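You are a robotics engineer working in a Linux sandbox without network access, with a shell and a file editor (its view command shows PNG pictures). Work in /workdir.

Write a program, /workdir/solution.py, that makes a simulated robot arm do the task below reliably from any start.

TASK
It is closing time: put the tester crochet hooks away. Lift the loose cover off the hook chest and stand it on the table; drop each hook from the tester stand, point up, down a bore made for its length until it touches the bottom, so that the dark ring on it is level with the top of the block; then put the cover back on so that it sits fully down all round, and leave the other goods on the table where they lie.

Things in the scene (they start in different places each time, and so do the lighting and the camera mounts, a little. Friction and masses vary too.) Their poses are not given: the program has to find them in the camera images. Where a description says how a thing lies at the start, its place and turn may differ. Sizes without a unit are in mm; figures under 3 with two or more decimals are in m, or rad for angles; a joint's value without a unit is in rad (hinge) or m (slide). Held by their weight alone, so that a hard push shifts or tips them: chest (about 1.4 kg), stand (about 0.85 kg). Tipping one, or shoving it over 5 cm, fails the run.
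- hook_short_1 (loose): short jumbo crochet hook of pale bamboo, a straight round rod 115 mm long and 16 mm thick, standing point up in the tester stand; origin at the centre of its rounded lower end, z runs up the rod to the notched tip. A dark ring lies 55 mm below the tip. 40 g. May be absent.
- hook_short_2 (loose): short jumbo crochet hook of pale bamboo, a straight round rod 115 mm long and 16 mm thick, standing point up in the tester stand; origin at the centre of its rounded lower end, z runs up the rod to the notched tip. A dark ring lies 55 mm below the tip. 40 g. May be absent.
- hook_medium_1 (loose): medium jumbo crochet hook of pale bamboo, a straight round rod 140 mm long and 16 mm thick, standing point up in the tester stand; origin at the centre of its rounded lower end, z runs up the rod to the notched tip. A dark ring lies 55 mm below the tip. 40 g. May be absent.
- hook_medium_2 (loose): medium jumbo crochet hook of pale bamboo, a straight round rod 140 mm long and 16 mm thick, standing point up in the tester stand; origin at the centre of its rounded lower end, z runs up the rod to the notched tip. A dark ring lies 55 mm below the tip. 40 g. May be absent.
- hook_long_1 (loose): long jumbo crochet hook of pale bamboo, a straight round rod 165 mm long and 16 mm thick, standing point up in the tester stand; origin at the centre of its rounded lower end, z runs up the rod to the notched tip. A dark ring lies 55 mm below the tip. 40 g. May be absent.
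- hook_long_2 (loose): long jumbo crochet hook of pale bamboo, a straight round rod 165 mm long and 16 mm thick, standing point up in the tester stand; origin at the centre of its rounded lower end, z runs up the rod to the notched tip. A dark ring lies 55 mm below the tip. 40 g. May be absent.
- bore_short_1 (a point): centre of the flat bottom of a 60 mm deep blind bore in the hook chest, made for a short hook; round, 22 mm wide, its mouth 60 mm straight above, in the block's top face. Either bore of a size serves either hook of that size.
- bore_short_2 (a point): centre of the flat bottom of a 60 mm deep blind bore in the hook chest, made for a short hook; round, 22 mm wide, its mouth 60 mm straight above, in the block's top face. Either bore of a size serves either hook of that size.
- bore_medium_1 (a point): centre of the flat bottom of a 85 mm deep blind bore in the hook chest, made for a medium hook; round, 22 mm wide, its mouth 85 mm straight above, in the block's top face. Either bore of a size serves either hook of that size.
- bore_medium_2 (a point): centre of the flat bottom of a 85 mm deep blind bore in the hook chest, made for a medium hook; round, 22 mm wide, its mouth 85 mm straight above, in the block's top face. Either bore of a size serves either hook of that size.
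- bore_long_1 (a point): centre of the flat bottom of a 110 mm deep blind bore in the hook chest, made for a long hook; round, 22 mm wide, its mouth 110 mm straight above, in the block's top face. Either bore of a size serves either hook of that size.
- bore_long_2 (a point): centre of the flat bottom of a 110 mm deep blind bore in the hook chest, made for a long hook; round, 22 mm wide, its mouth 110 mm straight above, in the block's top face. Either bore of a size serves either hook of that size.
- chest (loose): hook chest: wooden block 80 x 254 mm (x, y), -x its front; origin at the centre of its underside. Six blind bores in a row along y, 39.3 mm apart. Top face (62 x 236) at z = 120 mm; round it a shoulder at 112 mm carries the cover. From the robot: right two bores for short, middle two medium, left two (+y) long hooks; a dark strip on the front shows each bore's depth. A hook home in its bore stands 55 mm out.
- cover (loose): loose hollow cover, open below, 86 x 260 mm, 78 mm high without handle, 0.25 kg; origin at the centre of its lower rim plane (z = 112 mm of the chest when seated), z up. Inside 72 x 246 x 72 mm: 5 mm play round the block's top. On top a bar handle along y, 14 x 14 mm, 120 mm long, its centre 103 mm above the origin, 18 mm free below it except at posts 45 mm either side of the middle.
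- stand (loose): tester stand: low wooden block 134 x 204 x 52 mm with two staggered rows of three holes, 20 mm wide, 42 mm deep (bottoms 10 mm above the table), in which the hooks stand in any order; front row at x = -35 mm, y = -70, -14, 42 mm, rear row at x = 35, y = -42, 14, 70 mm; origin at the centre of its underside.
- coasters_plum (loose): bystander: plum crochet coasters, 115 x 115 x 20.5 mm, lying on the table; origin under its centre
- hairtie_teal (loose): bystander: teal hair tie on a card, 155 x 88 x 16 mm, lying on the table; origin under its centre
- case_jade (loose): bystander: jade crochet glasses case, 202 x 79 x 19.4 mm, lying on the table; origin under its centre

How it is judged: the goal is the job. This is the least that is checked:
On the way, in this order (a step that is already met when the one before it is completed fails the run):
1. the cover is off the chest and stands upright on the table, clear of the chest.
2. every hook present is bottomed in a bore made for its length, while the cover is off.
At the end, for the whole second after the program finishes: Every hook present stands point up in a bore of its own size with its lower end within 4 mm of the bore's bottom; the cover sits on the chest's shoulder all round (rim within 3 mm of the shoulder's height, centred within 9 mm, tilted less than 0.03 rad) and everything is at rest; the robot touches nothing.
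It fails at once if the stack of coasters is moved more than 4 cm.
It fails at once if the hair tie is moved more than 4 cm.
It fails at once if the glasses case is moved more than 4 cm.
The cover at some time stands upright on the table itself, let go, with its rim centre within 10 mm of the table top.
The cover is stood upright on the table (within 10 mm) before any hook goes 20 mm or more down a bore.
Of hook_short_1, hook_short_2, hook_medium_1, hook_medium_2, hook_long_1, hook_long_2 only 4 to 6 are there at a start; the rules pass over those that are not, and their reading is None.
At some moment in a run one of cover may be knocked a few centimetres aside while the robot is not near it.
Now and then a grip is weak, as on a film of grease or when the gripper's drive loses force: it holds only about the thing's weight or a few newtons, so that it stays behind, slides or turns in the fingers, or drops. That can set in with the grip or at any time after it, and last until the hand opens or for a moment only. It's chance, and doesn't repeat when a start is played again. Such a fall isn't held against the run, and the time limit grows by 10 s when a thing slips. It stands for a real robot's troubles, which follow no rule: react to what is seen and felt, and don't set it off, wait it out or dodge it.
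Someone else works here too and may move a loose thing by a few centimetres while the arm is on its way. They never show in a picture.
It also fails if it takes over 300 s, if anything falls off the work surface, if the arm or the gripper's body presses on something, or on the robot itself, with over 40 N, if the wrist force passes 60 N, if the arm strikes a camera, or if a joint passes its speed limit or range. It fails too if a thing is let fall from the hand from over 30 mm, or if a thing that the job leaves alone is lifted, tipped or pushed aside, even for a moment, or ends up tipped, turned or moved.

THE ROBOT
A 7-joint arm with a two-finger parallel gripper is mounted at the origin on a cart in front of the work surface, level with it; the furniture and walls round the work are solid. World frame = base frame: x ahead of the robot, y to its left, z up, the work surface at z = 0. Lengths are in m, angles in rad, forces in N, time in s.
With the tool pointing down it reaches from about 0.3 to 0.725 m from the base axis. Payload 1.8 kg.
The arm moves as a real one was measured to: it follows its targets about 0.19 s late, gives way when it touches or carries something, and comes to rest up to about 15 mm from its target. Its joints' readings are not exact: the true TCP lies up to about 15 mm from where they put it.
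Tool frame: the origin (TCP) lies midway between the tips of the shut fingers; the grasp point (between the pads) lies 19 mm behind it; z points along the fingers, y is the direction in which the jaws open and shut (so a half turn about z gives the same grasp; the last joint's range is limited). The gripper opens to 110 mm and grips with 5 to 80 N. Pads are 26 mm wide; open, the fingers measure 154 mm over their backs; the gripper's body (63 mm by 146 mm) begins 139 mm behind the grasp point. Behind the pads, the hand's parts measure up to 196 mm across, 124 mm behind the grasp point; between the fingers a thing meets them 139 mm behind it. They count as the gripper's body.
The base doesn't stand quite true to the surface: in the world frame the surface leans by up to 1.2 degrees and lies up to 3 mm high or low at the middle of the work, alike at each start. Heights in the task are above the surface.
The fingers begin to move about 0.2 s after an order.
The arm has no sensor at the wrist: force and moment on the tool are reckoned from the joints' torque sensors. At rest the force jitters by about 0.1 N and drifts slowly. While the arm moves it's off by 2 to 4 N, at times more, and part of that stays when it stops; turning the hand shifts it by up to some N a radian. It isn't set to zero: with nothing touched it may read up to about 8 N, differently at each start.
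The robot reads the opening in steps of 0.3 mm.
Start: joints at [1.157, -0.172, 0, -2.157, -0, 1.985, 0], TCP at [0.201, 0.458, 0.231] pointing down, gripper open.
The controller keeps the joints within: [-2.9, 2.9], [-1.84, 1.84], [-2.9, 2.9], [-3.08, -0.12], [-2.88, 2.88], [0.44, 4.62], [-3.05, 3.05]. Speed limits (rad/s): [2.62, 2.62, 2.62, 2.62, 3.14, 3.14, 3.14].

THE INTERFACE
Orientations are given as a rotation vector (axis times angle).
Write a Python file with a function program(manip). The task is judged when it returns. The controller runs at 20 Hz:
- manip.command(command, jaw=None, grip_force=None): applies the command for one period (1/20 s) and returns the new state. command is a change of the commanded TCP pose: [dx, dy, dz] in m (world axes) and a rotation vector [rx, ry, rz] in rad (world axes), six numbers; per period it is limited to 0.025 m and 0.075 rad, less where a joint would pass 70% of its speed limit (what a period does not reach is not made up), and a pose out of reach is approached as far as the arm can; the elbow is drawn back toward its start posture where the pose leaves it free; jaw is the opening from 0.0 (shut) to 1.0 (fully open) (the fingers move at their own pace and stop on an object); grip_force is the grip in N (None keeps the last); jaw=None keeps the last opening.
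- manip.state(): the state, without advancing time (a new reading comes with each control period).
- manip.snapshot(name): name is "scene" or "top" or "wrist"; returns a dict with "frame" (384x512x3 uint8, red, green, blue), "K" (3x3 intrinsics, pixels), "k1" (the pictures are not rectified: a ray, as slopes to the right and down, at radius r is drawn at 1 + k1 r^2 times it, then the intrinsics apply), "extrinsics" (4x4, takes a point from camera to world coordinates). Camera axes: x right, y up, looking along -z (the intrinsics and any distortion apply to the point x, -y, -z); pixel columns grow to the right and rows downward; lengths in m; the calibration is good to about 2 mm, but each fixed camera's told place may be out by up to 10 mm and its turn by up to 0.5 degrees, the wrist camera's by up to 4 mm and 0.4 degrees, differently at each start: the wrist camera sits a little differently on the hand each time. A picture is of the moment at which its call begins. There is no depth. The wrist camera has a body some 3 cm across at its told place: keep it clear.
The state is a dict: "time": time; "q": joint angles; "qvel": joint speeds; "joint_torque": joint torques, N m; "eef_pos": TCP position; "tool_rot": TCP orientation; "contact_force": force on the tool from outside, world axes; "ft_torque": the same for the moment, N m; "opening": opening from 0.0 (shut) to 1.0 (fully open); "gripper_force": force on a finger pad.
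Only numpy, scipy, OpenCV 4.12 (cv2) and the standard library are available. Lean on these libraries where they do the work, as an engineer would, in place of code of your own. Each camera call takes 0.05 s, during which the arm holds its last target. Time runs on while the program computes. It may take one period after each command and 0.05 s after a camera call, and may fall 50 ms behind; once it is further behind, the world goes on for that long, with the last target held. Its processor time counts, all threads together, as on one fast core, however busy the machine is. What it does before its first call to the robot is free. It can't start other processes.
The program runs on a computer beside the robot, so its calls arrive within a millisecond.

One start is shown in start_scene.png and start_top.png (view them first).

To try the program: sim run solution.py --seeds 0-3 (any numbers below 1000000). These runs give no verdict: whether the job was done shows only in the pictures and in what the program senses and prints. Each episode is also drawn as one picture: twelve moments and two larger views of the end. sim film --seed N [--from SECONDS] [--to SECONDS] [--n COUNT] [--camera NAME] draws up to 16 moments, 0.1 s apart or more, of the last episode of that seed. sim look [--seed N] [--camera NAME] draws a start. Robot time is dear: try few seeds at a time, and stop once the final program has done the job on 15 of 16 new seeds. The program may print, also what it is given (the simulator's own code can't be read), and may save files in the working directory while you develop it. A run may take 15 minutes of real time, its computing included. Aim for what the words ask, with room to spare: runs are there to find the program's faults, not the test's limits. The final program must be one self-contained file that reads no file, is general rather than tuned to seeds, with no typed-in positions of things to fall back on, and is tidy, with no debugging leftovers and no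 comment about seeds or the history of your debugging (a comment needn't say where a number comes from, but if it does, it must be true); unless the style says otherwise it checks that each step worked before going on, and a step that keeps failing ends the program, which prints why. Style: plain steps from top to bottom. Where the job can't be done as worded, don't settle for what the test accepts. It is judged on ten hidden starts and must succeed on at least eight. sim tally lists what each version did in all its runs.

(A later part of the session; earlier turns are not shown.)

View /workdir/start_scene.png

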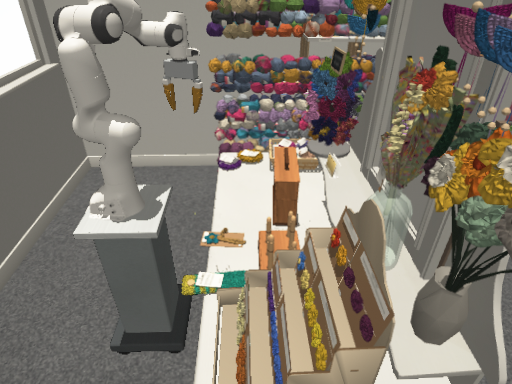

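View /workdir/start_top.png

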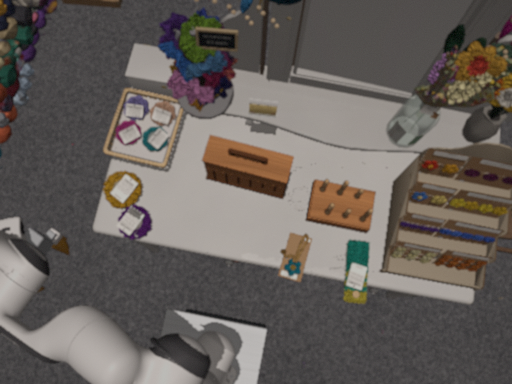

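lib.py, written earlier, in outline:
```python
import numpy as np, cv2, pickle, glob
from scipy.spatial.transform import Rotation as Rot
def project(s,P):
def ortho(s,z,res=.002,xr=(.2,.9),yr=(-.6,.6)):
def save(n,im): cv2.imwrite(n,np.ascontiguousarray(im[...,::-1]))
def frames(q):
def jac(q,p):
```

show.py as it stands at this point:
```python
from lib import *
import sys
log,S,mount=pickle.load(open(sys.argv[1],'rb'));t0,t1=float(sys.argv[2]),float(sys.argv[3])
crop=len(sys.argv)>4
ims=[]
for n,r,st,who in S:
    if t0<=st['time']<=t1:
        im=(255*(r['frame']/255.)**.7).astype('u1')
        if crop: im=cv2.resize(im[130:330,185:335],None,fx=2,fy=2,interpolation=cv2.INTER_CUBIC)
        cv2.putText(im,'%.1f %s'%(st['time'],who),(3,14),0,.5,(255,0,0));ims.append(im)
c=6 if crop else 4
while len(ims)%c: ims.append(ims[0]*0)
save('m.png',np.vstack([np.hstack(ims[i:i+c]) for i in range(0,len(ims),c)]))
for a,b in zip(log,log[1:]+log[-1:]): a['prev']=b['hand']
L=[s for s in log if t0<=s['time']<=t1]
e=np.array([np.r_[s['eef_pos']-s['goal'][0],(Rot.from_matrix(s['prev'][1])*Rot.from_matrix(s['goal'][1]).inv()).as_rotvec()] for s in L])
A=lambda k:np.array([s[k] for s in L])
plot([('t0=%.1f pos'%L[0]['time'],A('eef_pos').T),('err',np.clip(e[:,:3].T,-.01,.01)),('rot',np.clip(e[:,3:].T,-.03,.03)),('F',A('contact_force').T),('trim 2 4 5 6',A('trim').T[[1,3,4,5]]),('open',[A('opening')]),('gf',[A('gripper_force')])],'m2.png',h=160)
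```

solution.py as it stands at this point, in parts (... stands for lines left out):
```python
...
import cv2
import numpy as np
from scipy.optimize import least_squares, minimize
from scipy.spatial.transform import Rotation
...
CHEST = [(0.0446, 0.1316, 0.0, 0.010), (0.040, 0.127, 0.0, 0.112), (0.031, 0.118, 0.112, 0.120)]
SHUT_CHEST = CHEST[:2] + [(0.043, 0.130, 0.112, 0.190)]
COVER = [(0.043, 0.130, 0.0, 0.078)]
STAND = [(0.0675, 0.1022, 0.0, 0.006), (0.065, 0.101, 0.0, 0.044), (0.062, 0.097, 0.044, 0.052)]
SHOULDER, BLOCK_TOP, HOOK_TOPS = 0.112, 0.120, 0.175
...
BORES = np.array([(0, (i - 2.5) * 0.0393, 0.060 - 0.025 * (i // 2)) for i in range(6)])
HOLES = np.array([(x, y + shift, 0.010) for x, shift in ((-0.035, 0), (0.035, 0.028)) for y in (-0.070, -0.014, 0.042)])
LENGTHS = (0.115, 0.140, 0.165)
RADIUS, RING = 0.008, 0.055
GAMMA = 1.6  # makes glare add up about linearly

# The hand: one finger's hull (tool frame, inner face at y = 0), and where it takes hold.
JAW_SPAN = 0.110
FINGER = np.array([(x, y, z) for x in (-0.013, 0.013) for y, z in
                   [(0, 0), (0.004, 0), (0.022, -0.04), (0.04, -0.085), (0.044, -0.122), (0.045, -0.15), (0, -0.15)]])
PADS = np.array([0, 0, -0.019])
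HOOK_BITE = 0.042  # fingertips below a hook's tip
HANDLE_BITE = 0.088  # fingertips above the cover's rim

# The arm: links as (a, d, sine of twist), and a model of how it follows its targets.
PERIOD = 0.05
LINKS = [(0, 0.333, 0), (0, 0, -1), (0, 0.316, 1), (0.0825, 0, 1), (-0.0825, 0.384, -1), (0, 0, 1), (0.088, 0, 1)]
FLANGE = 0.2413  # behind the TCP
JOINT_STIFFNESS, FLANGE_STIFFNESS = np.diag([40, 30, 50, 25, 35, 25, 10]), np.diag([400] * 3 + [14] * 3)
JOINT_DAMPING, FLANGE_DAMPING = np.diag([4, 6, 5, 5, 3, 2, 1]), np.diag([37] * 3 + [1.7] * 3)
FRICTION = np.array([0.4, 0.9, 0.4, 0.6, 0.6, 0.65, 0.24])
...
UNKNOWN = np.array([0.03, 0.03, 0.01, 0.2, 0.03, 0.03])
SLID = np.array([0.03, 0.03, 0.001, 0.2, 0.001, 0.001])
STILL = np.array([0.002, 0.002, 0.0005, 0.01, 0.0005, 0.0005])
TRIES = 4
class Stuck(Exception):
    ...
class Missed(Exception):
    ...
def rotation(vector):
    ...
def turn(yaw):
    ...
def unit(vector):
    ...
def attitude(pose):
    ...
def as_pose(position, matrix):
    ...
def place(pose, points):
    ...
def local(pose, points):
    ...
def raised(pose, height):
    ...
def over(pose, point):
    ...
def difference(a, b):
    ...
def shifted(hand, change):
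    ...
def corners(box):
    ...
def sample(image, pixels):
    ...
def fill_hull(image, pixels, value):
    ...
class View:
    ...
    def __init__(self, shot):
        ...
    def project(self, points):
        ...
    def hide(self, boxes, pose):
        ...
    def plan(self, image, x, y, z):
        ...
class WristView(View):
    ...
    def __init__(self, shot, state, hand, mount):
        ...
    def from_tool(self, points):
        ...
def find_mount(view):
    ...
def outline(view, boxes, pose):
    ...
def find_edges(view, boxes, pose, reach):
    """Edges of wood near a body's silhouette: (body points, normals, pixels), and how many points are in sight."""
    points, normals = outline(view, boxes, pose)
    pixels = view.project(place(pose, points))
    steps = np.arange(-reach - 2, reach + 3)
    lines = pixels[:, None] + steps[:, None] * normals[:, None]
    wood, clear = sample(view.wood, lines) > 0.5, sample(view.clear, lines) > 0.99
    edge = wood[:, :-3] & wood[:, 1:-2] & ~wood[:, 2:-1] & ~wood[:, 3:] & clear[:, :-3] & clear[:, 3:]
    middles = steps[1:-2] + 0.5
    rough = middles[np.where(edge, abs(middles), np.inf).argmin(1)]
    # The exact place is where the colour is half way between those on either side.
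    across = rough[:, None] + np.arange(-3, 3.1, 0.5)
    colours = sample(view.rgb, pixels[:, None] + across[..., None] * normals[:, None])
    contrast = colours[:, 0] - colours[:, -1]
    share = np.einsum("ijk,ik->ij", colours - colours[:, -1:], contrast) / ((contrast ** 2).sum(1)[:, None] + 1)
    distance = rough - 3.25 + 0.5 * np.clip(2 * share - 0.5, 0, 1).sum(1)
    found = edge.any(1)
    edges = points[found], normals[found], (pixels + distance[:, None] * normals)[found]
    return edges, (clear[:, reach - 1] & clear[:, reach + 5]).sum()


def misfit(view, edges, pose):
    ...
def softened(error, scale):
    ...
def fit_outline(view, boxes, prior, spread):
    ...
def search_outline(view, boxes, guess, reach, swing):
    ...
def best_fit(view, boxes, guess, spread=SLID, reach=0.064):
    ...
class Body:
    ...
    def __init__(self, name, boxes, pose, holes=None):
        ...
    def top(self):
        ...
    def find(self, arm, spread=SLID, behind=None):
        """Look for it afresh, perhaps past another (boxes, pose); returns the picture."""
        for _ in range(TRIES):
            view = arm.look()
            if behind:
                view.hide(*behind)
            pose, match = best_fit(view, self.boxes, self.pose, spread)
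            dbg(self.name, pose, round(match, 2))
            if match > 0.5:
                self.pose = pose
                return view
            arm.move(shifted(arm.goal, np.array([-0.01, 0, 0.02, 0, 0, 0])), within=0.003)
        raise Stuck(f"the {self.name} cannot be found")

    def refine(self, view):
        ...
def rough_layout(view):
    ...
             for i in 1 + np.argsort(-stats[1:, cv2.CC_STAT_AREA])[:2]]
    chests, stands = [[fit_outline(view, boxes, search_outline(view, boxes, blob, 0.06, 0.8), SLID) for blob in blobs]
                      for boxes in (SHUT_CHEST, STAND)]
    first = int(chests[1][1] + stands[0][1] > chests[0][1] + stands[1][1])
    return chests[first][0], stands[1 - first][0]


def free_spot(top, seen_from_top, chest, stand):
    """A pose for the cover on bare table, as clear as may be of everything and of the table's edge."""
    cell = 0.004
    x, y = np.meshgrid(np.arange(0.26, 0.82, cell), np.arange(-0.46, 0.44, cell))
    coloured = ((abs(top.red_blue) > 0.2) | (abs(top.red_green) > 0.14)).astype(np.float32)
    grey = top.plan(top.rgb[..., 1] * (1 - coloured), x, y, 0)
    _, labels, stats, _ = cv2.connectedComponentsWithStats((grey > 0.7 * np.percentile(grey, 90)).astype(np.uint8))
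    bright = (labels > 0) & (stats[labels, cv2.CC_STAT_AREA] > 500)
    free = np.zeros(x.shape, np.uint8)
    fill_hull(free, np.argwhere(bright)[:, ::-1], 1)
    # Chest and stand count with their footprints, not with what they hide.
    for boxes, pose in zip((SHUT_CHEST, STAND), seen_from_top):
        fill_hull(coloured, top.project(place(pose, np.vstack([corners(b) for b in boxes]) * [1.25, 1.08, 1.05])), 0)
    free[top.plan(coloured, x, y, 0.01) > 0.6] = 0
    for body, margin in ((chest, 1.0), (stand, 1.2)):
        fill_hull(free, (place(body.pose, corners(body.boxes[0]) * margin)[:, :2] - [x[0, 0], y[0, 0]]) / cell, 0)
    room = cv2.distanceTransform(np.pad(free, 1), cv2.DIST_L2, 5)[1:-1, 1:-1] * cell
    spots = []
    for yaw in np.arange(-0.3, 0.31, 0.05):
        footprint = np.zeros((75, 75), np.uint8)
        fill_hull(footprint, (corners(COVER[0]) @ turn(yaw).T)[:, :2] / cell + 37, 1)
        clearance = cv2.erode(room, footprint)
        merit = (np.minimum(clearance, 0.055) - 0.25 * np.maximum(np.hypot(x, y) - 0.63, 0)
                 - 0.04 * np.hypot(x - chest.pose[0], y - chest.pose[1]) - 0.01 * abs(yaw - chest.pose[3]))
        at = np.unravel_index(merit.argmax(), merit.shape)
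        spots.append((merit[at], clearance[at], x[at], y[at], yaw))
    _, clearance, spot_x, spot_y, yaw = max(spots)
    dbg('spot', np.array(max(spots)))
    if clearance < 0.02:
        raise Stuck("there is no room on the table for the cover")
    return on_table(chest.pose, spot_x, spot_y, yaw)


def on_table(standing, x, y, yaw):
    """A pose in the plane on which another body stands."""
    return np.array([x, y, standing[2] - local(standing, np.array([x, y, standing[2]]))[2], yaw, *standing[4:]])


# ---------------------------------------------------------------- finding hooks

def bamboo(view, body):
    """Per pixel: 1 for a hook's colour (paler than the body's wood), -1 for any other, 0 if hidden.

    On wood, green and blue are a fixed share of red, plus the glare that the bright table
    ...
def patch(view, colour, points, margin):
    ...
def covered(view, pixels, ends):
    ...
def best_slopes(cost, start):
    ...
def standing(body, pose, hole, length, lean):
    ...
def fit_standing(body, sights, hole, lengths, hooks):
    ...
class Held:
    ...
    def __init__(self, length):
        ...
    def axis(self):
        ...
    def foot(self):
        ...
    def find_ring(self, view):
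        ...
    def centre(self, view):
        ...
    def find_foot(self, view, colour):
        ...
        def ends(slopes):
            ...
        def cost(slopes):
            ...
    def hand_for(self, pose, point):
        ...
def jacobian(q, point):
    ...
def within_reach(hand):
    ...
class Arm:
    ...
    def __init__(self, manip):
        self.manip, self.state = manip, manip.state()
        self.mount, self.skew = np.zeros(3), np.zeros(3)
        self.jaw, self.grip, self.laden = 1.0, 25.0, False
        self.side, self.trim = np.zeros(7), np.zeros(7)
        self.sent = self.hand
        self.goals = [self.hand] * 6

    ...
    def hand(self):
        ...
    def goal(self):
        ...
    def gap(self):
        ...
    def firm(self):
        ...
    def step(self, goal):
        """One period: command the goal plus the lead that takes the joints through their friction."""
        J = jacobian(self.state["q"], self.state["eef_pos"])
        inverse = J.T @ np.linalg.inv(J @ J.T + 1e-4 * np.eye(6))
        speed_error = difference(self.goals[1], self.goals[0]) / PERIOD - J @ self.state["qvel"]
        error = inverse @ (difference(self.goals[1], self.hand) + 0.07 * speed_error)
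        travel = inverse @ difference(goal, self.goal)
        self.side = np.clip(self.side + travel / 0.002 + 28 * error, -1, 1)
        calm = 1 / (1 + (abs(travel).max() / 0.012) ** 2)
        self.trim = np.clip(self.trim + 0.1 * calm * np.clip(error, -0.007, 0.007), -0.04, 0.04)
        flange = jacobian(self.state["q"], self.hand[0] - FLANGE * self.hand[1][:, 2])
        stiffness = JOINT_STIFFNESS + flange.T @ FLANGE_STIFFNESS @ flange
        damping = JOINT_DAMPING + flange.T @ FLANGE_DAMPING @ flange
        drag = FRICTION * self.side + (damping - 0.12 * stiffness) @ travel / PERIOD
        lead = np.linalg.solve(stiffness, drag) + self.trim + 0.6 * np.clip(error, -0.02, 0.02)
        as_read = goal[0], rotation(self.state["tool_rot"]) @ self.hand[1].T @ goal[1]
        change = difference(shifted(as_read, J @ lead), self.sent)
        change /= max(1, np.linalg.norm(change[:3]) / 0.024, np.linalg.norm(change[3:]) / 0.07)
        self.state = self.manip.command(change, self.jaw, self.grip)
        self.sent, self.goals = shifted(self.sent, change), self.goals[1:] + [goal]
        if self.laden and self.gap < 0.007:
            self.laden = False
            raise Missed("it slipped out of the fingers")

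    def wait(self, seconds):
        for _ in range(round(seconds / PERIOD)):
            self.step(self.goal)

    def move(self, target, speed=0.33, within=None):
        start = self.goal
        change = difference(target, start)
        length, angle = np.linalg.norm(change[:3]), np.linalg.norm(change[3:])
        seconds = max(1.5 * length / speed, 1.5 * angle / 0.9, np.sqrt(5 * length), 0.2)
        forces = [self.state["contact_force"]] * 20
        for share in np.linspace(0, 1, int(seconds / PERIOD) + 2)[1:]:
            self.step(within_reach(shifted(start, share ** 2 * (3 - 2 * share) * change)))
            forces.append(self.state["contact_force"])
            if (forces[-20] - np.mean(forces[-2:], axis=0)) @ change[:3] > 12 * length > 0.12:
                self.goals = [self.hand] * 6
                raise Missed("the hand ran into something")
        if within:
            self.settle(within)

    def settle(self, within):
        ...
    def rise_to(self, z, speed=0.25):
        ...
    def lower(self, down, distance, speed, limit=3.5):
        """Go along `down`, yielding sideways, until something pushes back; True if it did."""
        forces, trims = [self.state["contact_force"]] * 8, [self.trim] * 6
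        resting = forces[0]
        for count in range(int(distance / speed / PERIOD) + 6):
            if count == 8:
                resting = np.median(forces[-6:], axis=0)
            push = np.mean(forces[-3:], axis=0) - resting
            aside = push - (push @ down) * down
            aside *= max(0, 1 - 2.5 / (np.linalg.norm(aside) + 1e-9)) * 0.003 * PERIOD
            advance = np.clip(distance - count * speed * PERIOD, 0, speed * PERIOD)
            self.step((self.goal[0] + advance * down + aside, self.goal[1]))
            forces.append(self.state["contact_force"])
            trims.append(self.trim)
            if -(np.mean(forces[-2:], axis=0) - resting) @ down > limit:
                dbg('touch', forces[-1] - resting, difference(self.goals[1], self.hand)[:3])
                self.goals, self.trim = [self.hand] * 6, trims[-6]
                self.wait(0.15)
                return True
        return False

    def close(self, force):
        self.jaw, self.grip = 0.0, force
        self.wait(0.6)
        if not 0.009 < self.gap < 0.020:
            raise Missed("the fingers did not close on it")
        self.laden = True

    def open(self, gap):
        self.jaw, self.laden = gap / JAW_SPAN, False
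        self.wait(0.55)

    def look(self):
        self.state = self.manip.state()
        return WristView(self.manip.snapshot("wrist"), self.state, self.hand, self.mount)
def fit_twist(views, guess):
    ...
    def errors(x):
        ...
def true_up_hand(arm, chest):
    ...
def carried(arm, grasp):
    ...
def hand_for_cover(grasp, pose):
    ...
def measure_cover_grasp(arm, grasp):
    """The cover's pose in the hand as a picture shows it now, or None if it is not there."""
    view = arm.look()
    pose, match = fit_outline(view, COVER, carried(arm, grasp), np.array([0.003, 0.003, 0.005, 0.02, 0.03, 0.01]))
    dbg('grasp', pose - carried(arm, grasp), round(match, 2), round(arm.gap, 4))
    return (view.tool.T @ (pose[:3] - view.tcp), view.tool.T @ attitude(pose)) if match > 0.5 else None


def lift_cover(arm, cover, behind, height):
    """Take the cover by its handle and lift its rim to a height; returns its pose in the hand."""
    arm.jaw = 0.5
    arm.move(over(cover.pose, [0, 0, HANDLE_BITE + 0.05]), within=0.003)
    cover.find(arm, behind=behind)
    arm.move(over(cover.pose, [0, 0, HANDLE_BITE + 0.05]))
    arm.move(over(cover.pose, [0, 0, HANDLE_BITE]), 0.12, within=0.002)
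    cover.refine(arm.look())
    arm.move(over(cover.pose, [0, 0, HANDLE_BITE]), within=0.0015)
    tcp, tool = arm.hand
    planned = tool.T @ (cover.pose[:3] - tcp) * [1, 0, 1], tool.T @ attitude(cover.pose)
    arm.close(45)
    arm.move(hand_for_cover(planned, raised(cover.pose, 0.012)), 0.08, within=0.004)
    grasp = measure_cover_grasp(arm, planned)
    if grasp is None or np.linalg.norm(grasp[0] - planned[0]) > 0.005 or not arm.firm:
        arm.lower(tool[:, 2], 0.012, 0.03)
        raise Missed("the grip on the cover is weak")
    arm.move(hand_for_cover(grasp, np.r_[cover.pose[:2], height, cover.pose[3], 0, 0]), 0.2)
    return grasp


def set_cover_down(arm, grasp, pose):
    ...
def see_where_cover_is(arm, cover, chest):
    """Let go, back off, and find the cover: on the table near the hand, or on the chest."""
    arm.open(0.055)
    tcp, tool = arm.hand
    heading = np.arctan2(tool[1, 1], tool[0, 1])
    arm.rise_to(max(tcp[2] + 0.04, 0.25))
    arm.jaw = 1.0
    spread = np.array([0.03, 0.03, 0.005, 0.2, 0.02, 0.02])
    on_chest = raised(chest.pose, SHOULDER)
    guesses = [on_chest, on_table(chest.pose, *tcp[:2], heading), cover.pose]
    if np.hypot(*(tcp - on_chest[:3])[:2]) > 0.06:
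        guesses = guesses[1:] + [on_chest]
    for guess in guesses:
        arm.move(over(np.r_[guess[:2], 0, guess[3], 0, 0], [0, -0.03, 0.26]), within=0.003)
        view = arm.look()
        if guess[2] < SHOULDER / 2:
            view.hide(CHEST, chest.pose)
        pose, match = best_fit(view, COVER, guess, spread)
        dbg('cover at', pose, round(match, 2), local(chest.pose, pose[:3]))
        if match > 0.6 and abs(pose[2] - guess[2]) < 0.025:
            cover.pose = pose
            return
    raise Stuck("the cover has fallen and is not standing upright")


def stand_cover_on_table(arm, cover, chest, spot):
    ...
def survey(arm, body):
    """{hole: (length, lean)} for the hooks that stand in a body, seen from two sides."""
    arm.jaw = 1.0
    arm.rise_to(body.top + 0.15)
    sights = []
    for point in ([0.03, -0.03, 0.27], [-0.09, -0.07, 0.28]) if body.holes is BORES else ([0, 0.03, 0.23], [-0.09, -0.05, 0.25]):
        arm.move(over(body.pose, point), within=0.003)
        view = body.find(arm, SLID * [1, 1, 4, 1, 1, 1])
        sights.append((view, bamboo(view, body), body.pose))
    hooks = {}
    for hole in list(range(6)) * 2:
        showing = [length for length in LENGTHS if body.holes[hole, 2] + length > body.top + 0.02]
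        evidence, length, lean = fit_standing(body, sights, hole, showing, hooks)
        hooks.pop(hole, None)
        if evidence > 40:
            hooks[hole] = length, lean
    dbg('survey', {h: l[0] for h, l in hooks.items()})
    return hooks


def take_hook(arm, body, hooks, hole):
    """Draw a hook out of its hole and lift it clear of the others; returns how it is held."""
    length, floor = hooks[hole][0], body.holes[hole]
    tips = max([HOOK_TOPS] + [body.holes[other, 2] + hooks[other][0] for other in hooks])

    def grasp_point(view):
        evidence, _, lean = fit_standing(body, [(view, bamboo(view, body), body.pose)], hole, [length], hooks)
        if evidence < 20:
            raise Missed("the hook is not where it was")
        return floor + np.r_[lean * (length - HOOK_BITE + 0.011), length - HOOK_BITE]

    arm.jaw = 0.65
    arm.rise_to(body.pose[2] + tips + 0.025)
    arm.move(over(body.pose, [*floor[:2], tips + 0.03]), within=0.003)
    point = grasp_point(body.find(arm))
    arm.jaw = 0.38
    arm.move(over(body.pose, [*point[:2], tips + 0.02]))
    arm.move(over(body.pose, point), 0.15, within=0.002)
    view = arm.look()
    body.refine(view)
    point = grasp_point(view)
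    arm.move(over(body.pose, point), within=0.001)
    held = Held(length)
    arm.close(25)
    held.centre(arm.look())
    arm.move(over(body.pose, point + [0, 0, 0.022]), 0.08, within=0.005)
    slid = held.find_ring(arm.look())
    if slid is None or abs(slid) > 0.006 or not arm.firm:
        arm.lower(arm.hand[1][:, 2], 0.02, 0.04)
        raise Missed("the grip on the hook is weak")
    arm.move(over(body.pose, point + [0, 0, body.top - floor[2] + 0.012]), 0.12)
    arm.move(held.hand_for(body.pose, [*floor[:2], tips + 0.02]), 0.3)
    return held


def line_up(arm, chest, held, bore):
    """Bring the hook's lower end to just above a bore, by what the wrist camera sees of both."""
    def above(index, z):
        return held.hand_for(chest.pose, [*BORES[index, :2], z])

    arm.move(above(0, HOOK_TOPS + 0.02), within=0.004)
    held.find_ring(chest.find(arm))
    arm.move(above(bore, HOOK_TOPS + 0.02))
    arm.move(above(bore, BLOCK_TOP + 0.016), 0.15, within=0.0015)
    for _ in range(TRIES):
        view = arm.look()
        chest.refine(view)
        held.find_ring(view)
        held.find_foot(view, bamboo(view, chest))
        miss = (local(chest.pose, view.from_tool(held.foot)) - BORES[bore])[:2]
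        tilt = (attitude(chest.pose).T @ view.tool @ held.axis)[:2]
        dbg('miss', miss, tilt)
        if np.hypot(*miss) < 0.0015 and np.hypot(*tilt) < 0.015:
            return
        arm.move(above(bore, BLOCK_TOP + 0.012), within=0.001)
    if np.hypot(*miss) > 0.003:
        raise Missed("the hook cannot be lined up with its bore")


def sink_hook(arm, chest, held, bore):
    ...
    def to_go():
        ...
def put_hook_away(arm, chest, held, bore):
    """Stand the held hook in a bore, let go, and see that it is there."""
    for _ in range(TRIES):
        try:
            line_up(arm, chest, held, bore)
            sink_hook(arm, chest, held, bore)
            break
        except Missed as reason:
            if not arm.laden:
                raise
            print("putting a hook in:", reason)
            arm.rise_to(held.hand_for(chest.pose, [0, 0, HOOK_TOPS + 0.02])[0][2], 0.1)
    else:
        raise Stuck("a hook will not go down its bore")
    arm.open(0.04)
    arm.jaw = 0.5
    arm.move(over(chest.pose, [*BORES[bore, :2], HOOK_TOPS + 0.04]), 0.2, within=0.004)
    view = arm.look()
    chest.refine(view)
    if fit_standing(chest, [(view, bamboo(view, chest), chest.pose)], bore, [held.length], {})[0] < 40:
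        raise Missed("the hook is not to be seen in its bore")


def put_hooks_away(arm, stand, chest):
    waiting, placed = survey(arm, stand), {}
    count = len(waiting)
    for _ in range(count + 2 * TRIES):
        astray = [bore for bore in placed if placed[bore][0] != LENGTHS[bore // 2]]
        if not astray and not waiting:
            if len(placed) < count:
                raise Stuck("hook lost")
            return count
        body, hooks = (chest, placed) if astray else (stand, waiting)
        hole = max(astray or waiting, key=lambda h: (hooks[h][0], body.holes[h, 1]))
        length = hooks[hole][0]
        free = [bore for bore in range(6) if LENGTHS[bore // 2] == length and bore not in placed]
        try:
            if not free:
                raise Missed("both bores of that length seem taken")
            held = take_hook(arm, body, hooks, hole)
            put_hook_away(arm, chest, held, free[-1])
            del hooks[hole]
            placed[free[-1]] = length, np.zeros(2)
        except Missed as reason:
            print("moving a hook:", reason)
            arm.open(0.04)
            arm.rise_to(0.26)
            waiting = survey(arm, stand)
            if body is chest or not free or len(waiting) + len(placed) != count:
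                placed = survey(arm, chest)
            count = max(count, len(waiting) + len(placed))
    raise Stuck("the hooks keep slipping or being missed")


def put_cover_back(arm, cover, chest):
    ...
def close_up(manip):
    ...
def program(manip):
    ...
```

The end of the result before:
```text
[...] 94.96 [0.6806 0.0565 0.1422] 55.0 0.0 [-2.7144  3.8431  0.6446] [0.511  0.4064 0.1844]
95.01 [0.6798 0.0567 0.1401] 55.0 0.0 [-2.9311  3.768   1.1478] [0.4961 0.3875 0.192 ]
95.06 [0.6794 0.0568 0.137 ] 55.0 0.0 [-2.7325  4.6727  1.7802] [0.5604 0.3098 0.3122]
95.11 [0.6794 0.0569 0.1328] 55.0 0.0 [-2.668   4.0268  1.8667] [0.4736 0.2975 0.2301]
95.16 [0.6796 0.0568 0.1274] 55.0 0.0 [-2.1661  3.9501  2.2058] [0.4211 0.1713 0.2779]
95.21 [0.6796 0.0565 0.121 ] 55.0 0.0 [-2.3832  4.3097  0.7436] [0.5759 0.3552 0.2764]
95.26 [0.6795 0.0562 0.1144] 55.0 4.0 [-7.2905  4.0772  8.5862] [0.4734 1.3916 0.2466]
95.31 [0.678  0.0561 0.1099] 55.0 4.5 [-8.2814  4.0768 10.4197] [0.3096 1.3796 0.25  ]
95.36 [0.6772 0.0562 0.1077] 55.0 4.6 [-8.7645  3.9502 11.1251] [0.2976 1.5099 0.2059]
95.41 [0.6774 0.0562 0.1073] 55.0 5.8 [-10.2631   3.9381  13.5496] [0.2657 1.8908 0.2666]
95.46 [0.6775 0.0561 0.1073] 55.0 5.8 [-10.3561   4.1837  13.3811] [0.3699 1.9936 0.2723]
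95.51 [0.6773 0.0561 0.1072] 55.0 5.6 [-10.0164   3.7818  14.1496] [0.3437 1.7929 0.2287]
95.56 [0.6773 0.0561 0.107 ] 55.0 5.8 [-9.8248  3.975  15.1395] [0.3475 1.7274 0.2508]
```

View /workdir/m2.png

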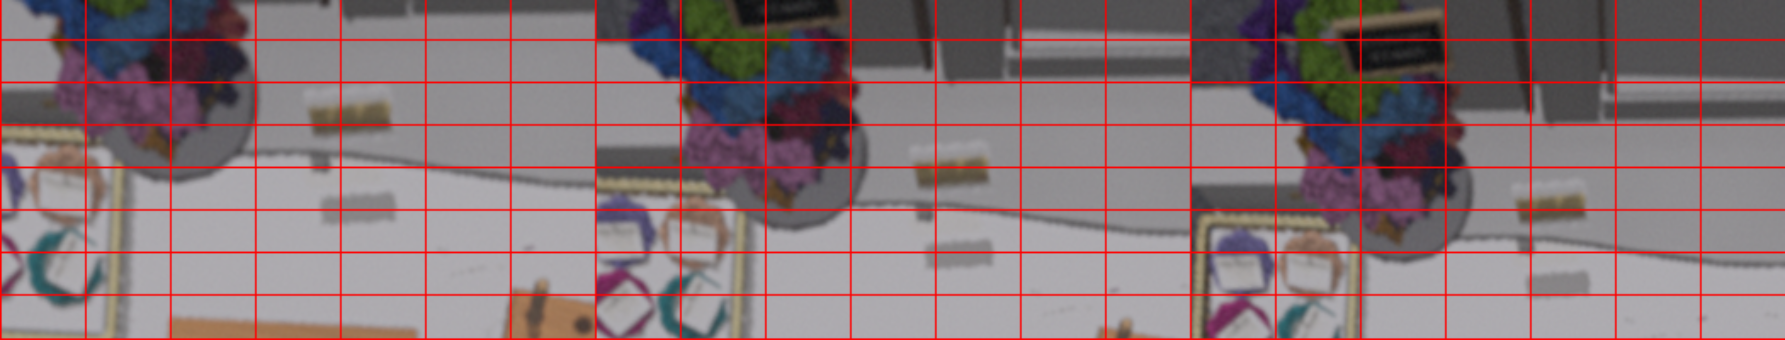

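```bash
cd /workdir; cat > t12.py <<'E'
from lib import *
exec(open('solution.py').read())
log,S,m=pickle.load(open('d/run_219928788.pkl','rb'))
V=[WristView(r,s,s['hand'],m) for n,r,s,w in S if n=='wrist' and s['hand'][0][1]<-.2]
V=[min(V,key=lambda v:v.tcp[2]-v.tcp[0]),min(V,key=lambda v:v.tcp[0]),max(V,key=lambda v:v.tcp[0]+v.tcp[2])]
print([v.tcp for v in V]);o=[]
for z in (.13,.15,.17,.19):
    Y,X=np.meshgrid(np.arange(0,-.5,-.001),np.arange(.85,.62,-.001))
    im=np.dstack([v.plan(v.rgb[...,1],X,Y,z) for v in V]).astype('u1')
    for x in (.7,.75,.8): im[int((.85-x)*1000),::3]=0;cv2.putText(im,str(x),(0,int((.85-x)*1000)),0,.4,(0,0,0))
    im[::3,::100]=0;o.append(im[:230,:500])
save('m.png',cv2.resize(np.vstack([np.hstack(o[:2]),np.hstack(o[2:])]),None,fx=1.7,fy=1.7))
E
python3 t12.py; grep -h -E "survey|^seed.*ran" out5.txt | cut -c1-100; grep -h -E " stand \[" out5.txt | awk '$1<24' | cut -c1-90
```

View /workdir/m.png

```text
[array([ 0.6535, -0.2572,  0.0907]), array([ 0.5389, -0.3444,  0.259 ]), array([ 0.6645, -0.3119,  0.213 ])]
seed 5: ran (116.0 s, 2.85 s of it while the program computed)
    22.8 survey {0: 0.115, 1: 0.165, 2: 0.165, 5: 0.14}
seed 6: ran (148.98 s, 2.43 s of it while the program computed)
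    21.5 survey {1: 0.14, 2: 0.115, 3: 0.14, 5: 0.165}
seed 7: ran (147.71 s, 4.21 s of it while the program computed)
    22.4 survey {0: 0.14, 1: 0.14, 2: 0.165, 3: 0.165, 4: 0.115, 5: 0.115}
seed 8: ran (138.85 s, 3.05 s of it while the program computed)
    21.0 survey {0: 0.115, 1: 0.115, 2: 0.165, 4: 0.165, 5: 0.14}
seed 9: ran (152.65 s, 7.2 s of it while the program computed)
    22.2 survey {0: 0.14, 1: 0.14, 2: 0.165, 3: 0.165, 4: 0.115}
    33.2 survey {0: 0.14, 1: 0.14, 2: 0.165, 3: 0.165, 4: 0.115}
    82.2 survey {0: 0.14, 1: 0.14, 4: 0.115}
seed 10: ran (168.57 s, 6.87 s of it while the program computed)
    24.1 survey {0: 0.165, 1: 0.115, 2: 0.14, 3: 0.165, 4: 0.14, 5: 0.115}
    34.8 survey {0: 0.165, 1: 0.115, 2: 0.14, 3: 0.165, 4: 0.14, 5: 0.115}
    63.4 survey {0: 0.165, 1: 0.115, 2: 0.14, 4: 0.14, 5: 0.115}
seed 11: ran (122.1 s, 5.4 s of it while the program computed)
    24.3 survey {0: 0.115, 1: 0.165, 2: 0.115, 4: 0.14}
    87.0 survey {0: 0.115}
seed 12: ran (122.94 s, 5.04 s of it while the program computed)
    22.6 survey {0: 0.115, 2: 0.165, 4: 0.165, 5: 0.14}
    87.5 survey {0: 0.115}
    21.0 stand [ 0.5619 -0.2417  0.0072  0.1835 -0.0012 -0.0044] 0.96
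    22.8 stand [ 0.5612 -0.2423  0.0075  0.1837 -0.0012 -0.0044] 0.97
    20.1 stand [ 0.5644 -0.2939  0.0099 -0.2136 -0.0006 -0.0045] 0.96
    21.5 stand [ 0.5643 -0.2952  0.0089 -0.2126 -0.0007 -0.0045] 0.9
    23.6 stand [ 0.5651 -0.2938  0.009  -0.2087 -0.0006 -0.0047] 0.96
    21.0 stand [ 0.6036 -0.2454  0.0081 -0.032  -0.0003 -0.0029] 0.9
    22.4 stand [ 0.604  -0.2463  0.0102 -0.0335 -0.0003 -0.0029] 0.86
    19.6 stand [ 0.6121 -0.2557  0.0075  0.5327  0.0002 -0.0036] 0.94
    21.0 stand [ 0.6113 -0.2564  0.0078  0.5329  0.0002 -0.0036] 0.88
    22.8 stand [ 0.6123 -0.2557  0.0079  0.5334  0.0002 -0.0035] 0.93
    20.7 stand [ 0.6224 -0.2791  0.0086  0.1762 -0.0024 -0.0042] 0.89
    22.2 stand [ 0.6214 -0.28    0.0083  0.1775 -0.0024 -0.0042] 0.9
    22.5 stand [ 0.5933 -0.3265  0.0077 -0.1064 -0.0004 -0.0021] 0.9
    22.4 stand [ 0.609  -0.3357  0.0095  0.0356  0.0002 -0.0012] 0.94
    21.2 stand [ 0.5534 -0.2742  0.0088 -0.2283 -0.0001 -0.0028] 0.96
    22.6 stand [ 0.5531 -0.275   0.0079 -0.2288 -0.0001 -0.0028] 0.91
```

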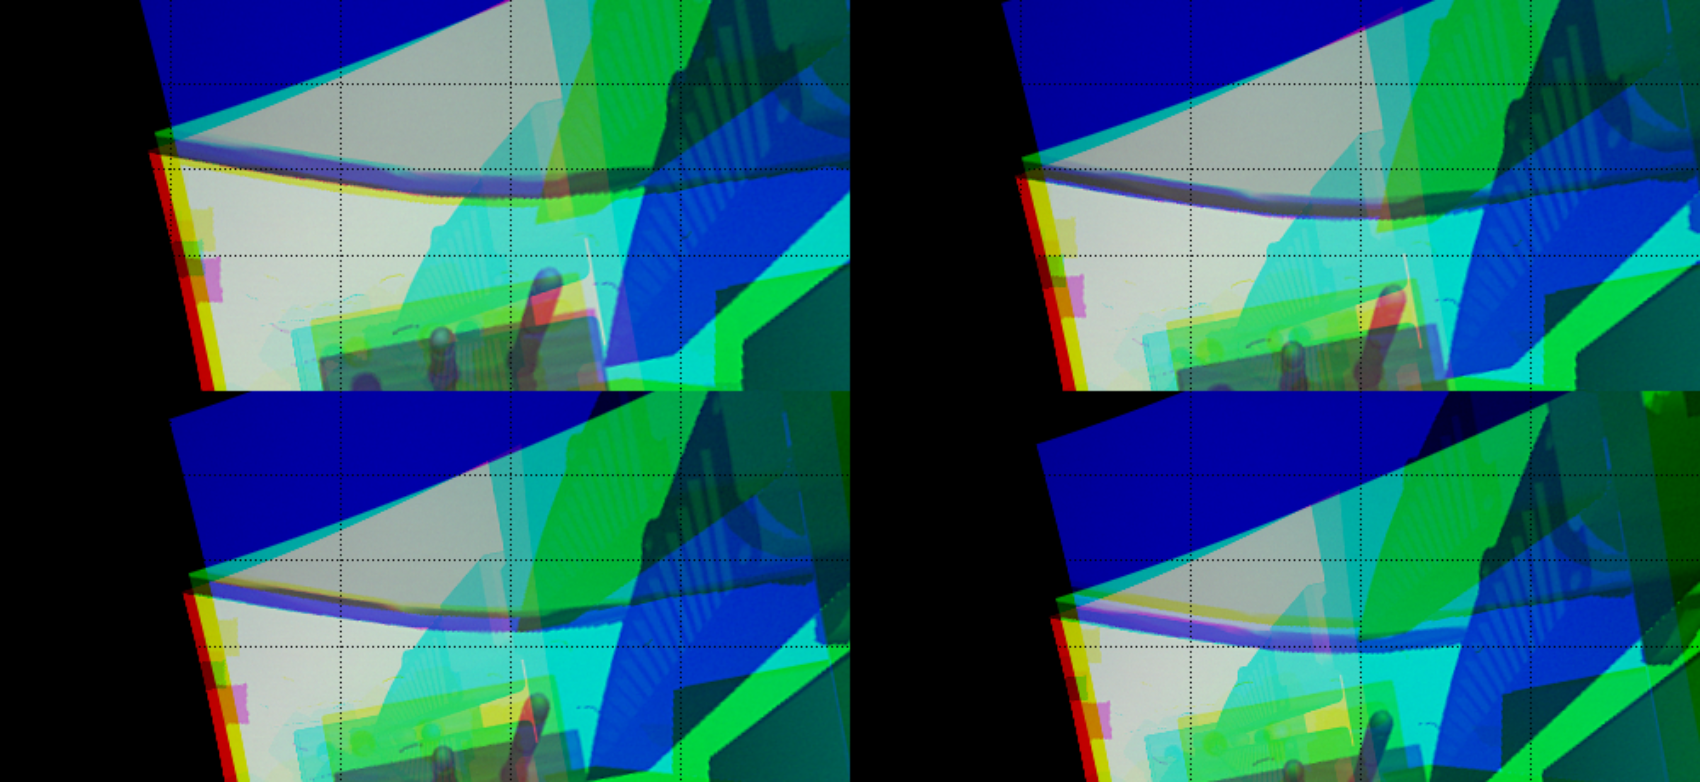

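```bash
cd /workdir; python3 - <<'E'
exec(open('ed.py').read())
rep('''    return edges, (clear[:, reach - 1] & clear[:, reach + 5]).sum()
''','''    # Where other wood lies against the body no edge can show, so such points count for less.
    in_sight = clear[:, reach - 1] & clear[:, reach + 5]
    return edges, in_sight.sum() - 0.6 * (in_sight & wood.all(1)).sum()
''')
between('def free_spot','def on_table','''def free_spot(top, seen_from_top, chest, stand):
    """A pose for the cover on bare table: clear of everything, back from the edge and within easy reach."""
    cell = 0.004
    x, y = np.meshgrid(np.arange(0.26, 0.82, cell), np.arange(-0.46, 0.44, cell))
    # The chest, seen by both cameras, shows how far the top camera is out (unless it has been moved).
    out = (seen_from_top[0] - chest.pose)[:2]
    out *= np.hypot(*out) < 0.028
    coloured = ((abs(top.red_blue) > 0.2) | (abs(top.red_green) > 0.14)).astype(np.float32)
    grey = top.plan(top.rgb[..., 1] * (1 - coloured), x + out[0], y + out[1], 0)
    _, labels, stats, _ = cv2.connectedComponentsWithStats((grey > 0.7 * np.percentile(grey, 90)).astype(np.uint8))
    off_table = np.ones(x.shape, np.uint8)
    fill_hull(off_table, np.argwhere((labels > 0) & (stats[labels, cv2.CC_STAT_AREA] > 500))[:, ::-1], 0)
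    # Chest and stand count with their footprints, not with what they hide.
    for boxes, pose in zip((SHUT_CHEST, STAND), seen_from_top):
        fill_hull(coloured, top.project(place(pose, np.vstack([corners(b) for b in boxes]) * [1.25, 1.08, 1.05])), 0)
    goods = ((top.plan(coloured, x + out[0], y + out[1], 0.01) > 0.6) & (off_table == 0)).astype(np.uint8)
    goods = cv2.morphologyEx(goods, cv2.MORPH_OPEN, np.ones((2, 2)))
    chest_area = np.zeros_like(goods)
    for body, area in ((chest, chest_area), (stand, goods)):
        fill_hull(area, (place(body.pose, corners(body.boxes[0]))[:, :2] - [x[0, 0], y[0, 0]]) / cell, 1)
    to_edge, to_goods, to_chest = [cv2.distanceTransform(1 - area, cv2.DIST_L2, 5) * cell + 1e-4
                                   for area in (off_table, goods, chest_area)]
    spots = []
    for yaw in chest.pose[3] + np.arange(-0.3, 0.31, 0.05):
        footprint = np.zeros((75, 75), np.uint8)
        fill_hull(footprint, (corners(COVER[0]) @ turn(yaw).T)[:, :2] / cell + 37, 1)
        crowding = (0.02 / cv2.erode(to_chest, footprint)) ** 2 + (0.035 / cv2.erode(to_goods, footprint)) ** 2
        risk = crowding + (0.06 / to_edge) ** 4 + (np.maximum(np.hypot(x, y) - 0.55, 0) / 0.06) ** 2
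        cost = risk + 2 * np.hypot(x - chest.pose[0], y - chest.pose[1]) + abs(yaw - chest.pose[3])
        at = np.unravel_index(cost.argmin(), cost.shape)
        spots.append((cost[at], x[at], y[at], yaw))
    cost, *spot = min(spots)
    dbg('spot', np.array(min(spots)), out)
    if cost > 12:
        raise Stuck("there is no room on the table for the cover")
    return on_table(chest.pose, *spot)


''')
between('''        forces = [self.state["contact_force"]] * 20''','''        if within:''','''        for share in np.linspace(0, 1, int(seconds / PERIOD) + 2)[1:]:
            self.step(within_reach(shifted(start, share ** 2 * (3 - 2 * share) * change)))
''')
rep('''        self.sent = self.hand
''','''        self.felt = [(self.state["contact_force"], self.trim)] * 30
        self.sent = self.hand
''')
rep('''            raise Missed("it slipped out of the fingers")
''','''            raise Missed("it slipped out of the fingers")
        self.felt = self.felt[1:] + [(self.state["contact_force"], self.trim)]
        forces = np.array([force for force, _ in self.felt])
        if np.linalg.norm(forces[-3:] - np.median(forces[:10], axis=0), axis=1).min() > 12:
            self.give_way()
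            self.felt = self.felt[-1:] * 30
            raise Missed("the hand ran into something")

    def give_way(self):
        """Stop pressing: take the present pose as the goal and forget the lead built up in contact."""
        self.goals, self.trim = [self.hand] * 6, self.felt[-6][1]
''')
rep('''forces, trims = [self.state["contact_force"]] * 8, [self.trim] * 6''','''forces = [self.state["contact_force"]] * 8''')
rep('''            trims.append(self.trim)
''','')
rep('''self.goals, self.trim = [self.hand] * 6, trims[-6]''','self.give_way()')
rep('-0.04, 0.04)','-0.03, 0.03)')
rep('''    arm.jaw = 0.5
    arm.move(over(cover.pose, [0, 0, HANDLE_BITE + 0.05]), within=0.003)
    cover.find(arm, behind=behind)
''','''    arm.jaw = OPEN
    arm.move(over(cover.pose, [0, -0.04, max(0.26 - cover.pose[2], 0.14)]), within=0.003)
    cover.find(arm, behind=behind)
    arm.jaw = AJAR
''')
rep('''            arm.jaw = 1.0
            arm.move(over(np.r_[cover.pose[:2], 0, cover.pose[3], 0, 0], [0, -0.04, 0.26]), within=0.003)
            cover.find(arm, behind=behind)
''','')
rep('arm.move(over(cover.pose, [0, 0, HANDLE_BITE + 0.05]))','arm.move(over(cover.pose, [0, 0, HANDLE_BITE + 0.04]), 0.25)')
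rep('''    cover.refine(arm.look())
''','''    view = arm.look()
    if behind:
        view.hide(*behind)
    cover.refine(view)
''')
rep('''    def open(self, gap):
        self.jaw, self.laden = gap / JAW_SPAN, False''','''    def let_go(self):
        self.jaw, self.laden = AJAR, False''')
rep('arm.open(0.055)','arm.let_go()');rep('arm.open(0.04)','arm.let_go()',2)
rep('arm.jaw = 1.0','arm.jaw = OPEN',2);rep('arm.jaw = 0.38','arm.jaw = AJAR');rep('arm.jaw = 0.65','arm.jaw = OPEN')
rep('''    arm.jaw = 0.5
    arm.move(over(chest.pose, [*BORES[bore, :2], HOOK_TOPS + 0.04]), 0.2, within=0.004)
''','''    arm.move(over(chest.pose, [*BORES[bore, :2], HOOK_TOPS + 0.04]), 0.2, within=0.004)
''')
rep('''    arm.jaw = OPEN
    arm.rise_to(body.top + 0.15)
''','''    arm.rise_to(body.top + 0.15)
    arm.jaw = OPEN
''')
rep('''    arm.jaw = OPEN
    arm.rise_to(body.pose[2] + tips + 0.025)
''','''    arm.rise_to(body.pose[2] + tips + 0.025)
    arm.jaw = OPEN
''')
rep('JAW_SPAN = 0.110\n','JAW_SPAN, OPEN, AJAR = 0.110, 1.0, 0.32\n')
rep('''    def above(index, z):
        return held.hand_for(chest.pose, [*BORES[index, :2], z])

    arm.move(above(0, HOOK_TOPS + 0.02), within=0.004)''','''    def above(z):
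        return held.hand_for(chest.pose, [*BORES[bore, :2], z])

    arm.move(held.hand_for(chest.pose, [0, -0.118, HOOK_TOPS + 0.02]), within=0.004)''')
rep('above(bore, ','above(',3)
done()
E
cat > t13.py <<'E'
from lib import *
exec(open('solution.py').read())
def dbg(*a): print(*a)
D=[pickle.load(open(f,'rb')) for f in sorted(glob.glob('d/start*'))];ims=[]
for d in D:
    top=View(d['top']);L=rough_layout(top);c,s=Body('',CHEST,L[0]),Body('',STAND,L[1]);print(L[0][[0,1,3]],end=' ');p=free_spot(top,L,c,s)
    im=ortho(d['top'],0)[:350,:600].copy()
    for b,q in((COVER,p),(CHEST,L[0])):
        P=place(q,corners(b[0]));cv2.polylines(im,[cv2.convexHull(np.c_[(.6-P[:,1])/.002,(.9-P[:,0])/.002].astype('i4'))],True,(0,0,255))
    ims.append(im[:,50:500])
save('m2.png',np.vstack([np.hstack(ims[i*4:i*4+4]) for i in range(3)]))
E
python3 show.py d/run_219902547.pkl 80 95 c; python3 t13.py
```

View /workdir/m2.png

View /workdir/m.png

```text
[ 0.5555  0.0135 -0.1314] spot [ 0.8185  0.424   0.044  -0.1314] [0. 0.]
[ 0.4841  0.026  -0.219 ] spot [ 1.7828  0.604   0.004  -0.219 ] [0. 0.]
[0.5634 0.0562 0.1952] spot [0.8354 0.424  0.08   0.1952] [0. 0.]
[ 0.6106 -0.0524 -0.1418] spot [ 0.6622  0.476   0.068  -0.1418] [0. 0.]
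[ 0.5377  0.0363 -0.1921] spot [ 0.916   0.408   0.052  -0.1921] [0. 0.]
[0.5945 0.057  0.1046] spot [0.7132 0.452  0.064  0.1046] [0. 0.]
[ 0.526   0.0398 -0.0484] spot [ 1.3184  0.408   0.056  -0.0484] [0. 0.]
[0.6065 0.0418 0.0614] spot [0.6972 0.452  0.064  0.0614] [0. 0.]
[ 0.4968  0.0824 -0.1645] spot [ 2.4157  0.616   0.064  -0.1645] [0. 0.]
[0.6323 0.0863 0.131 ] spot [0.565 0.48  0.076 0.131] [0. 0.]
[ 0.6137 -0.0233 -0.1579] spot [ 0.6056  0.472   0.06   -0.1579] [0. 0.]
[ 0.5741 -0.0402  0.1553] spot [0.8835 0.416  0.06   0.1553] [0. 0.]
```

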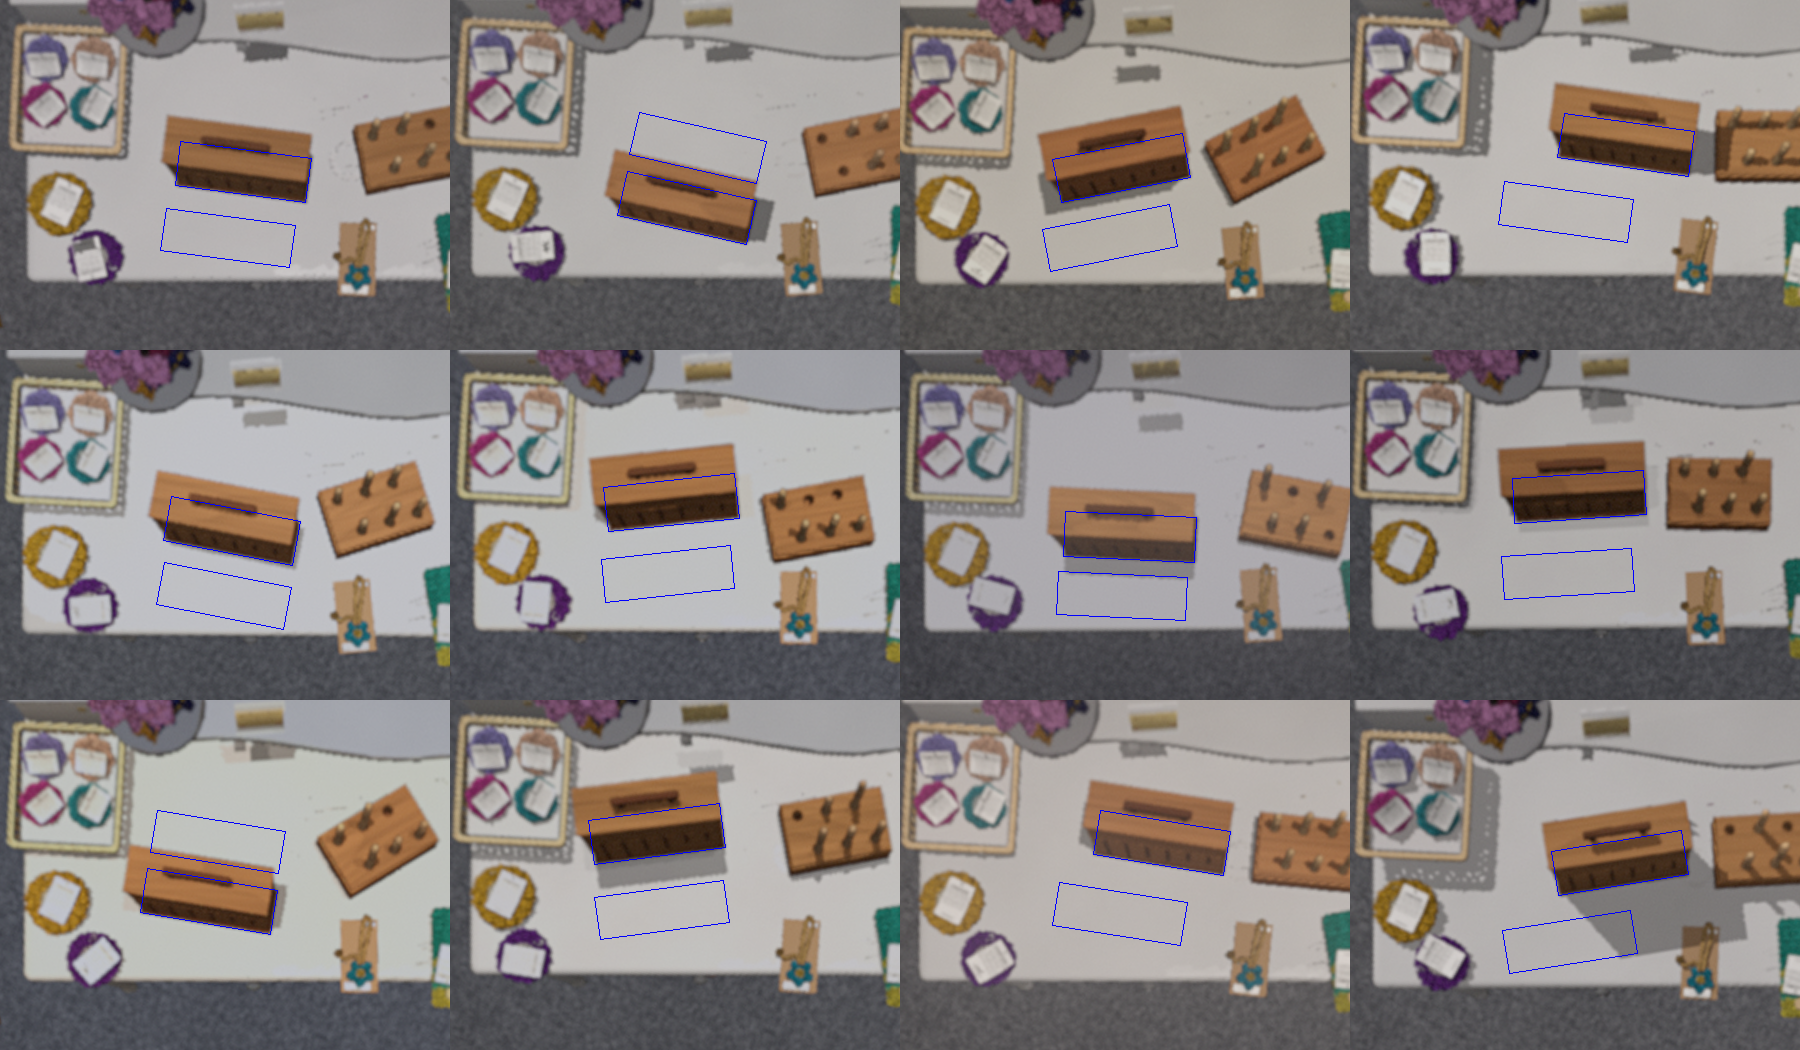

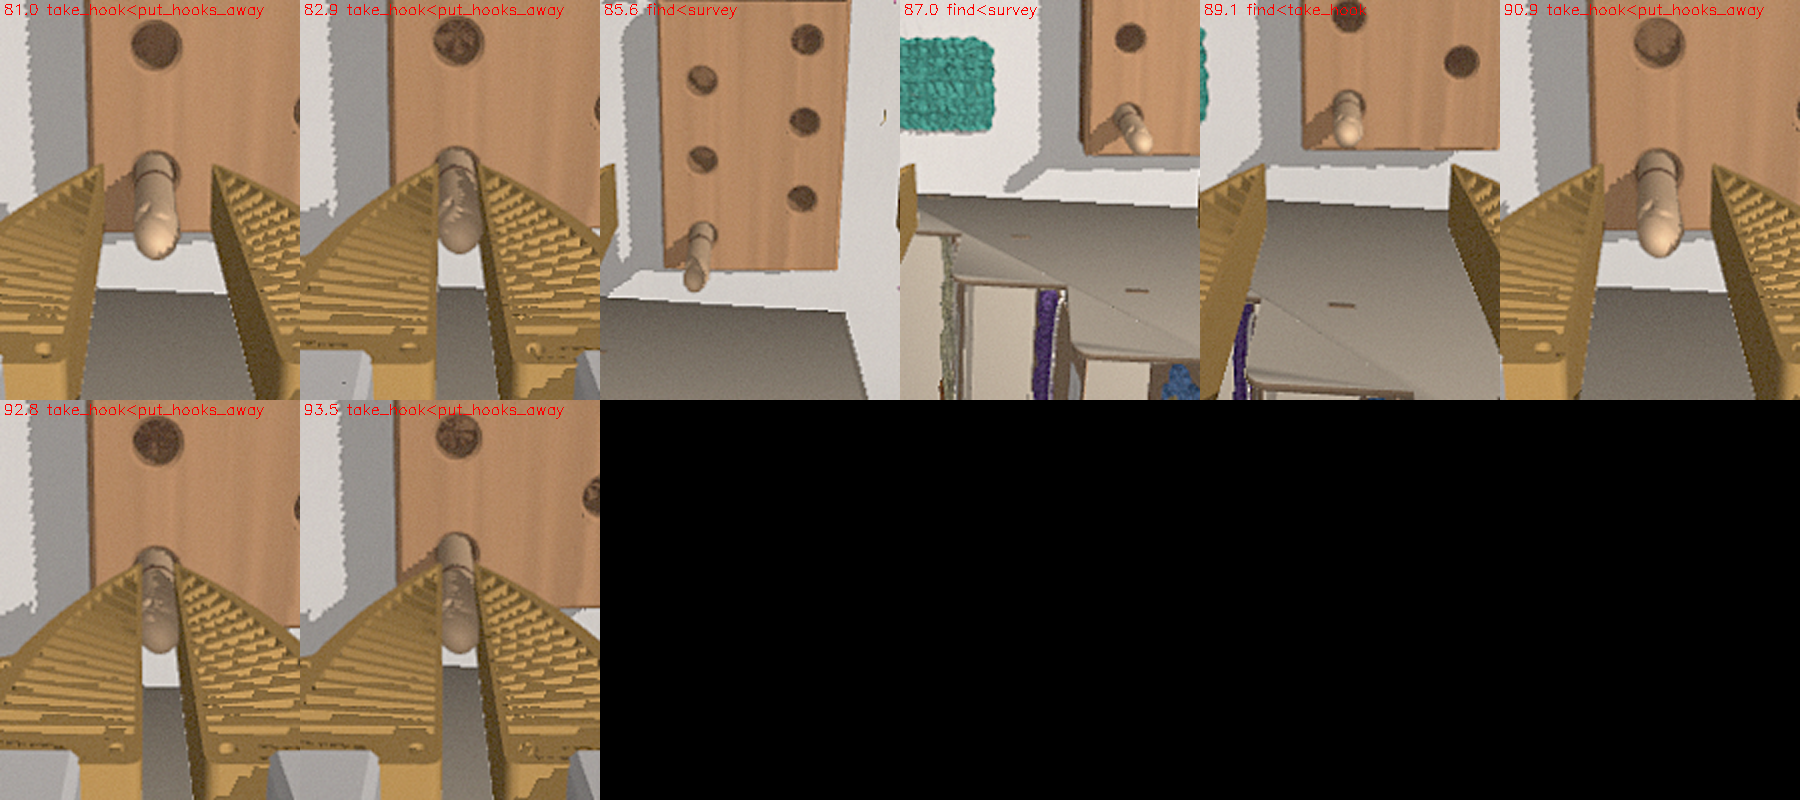

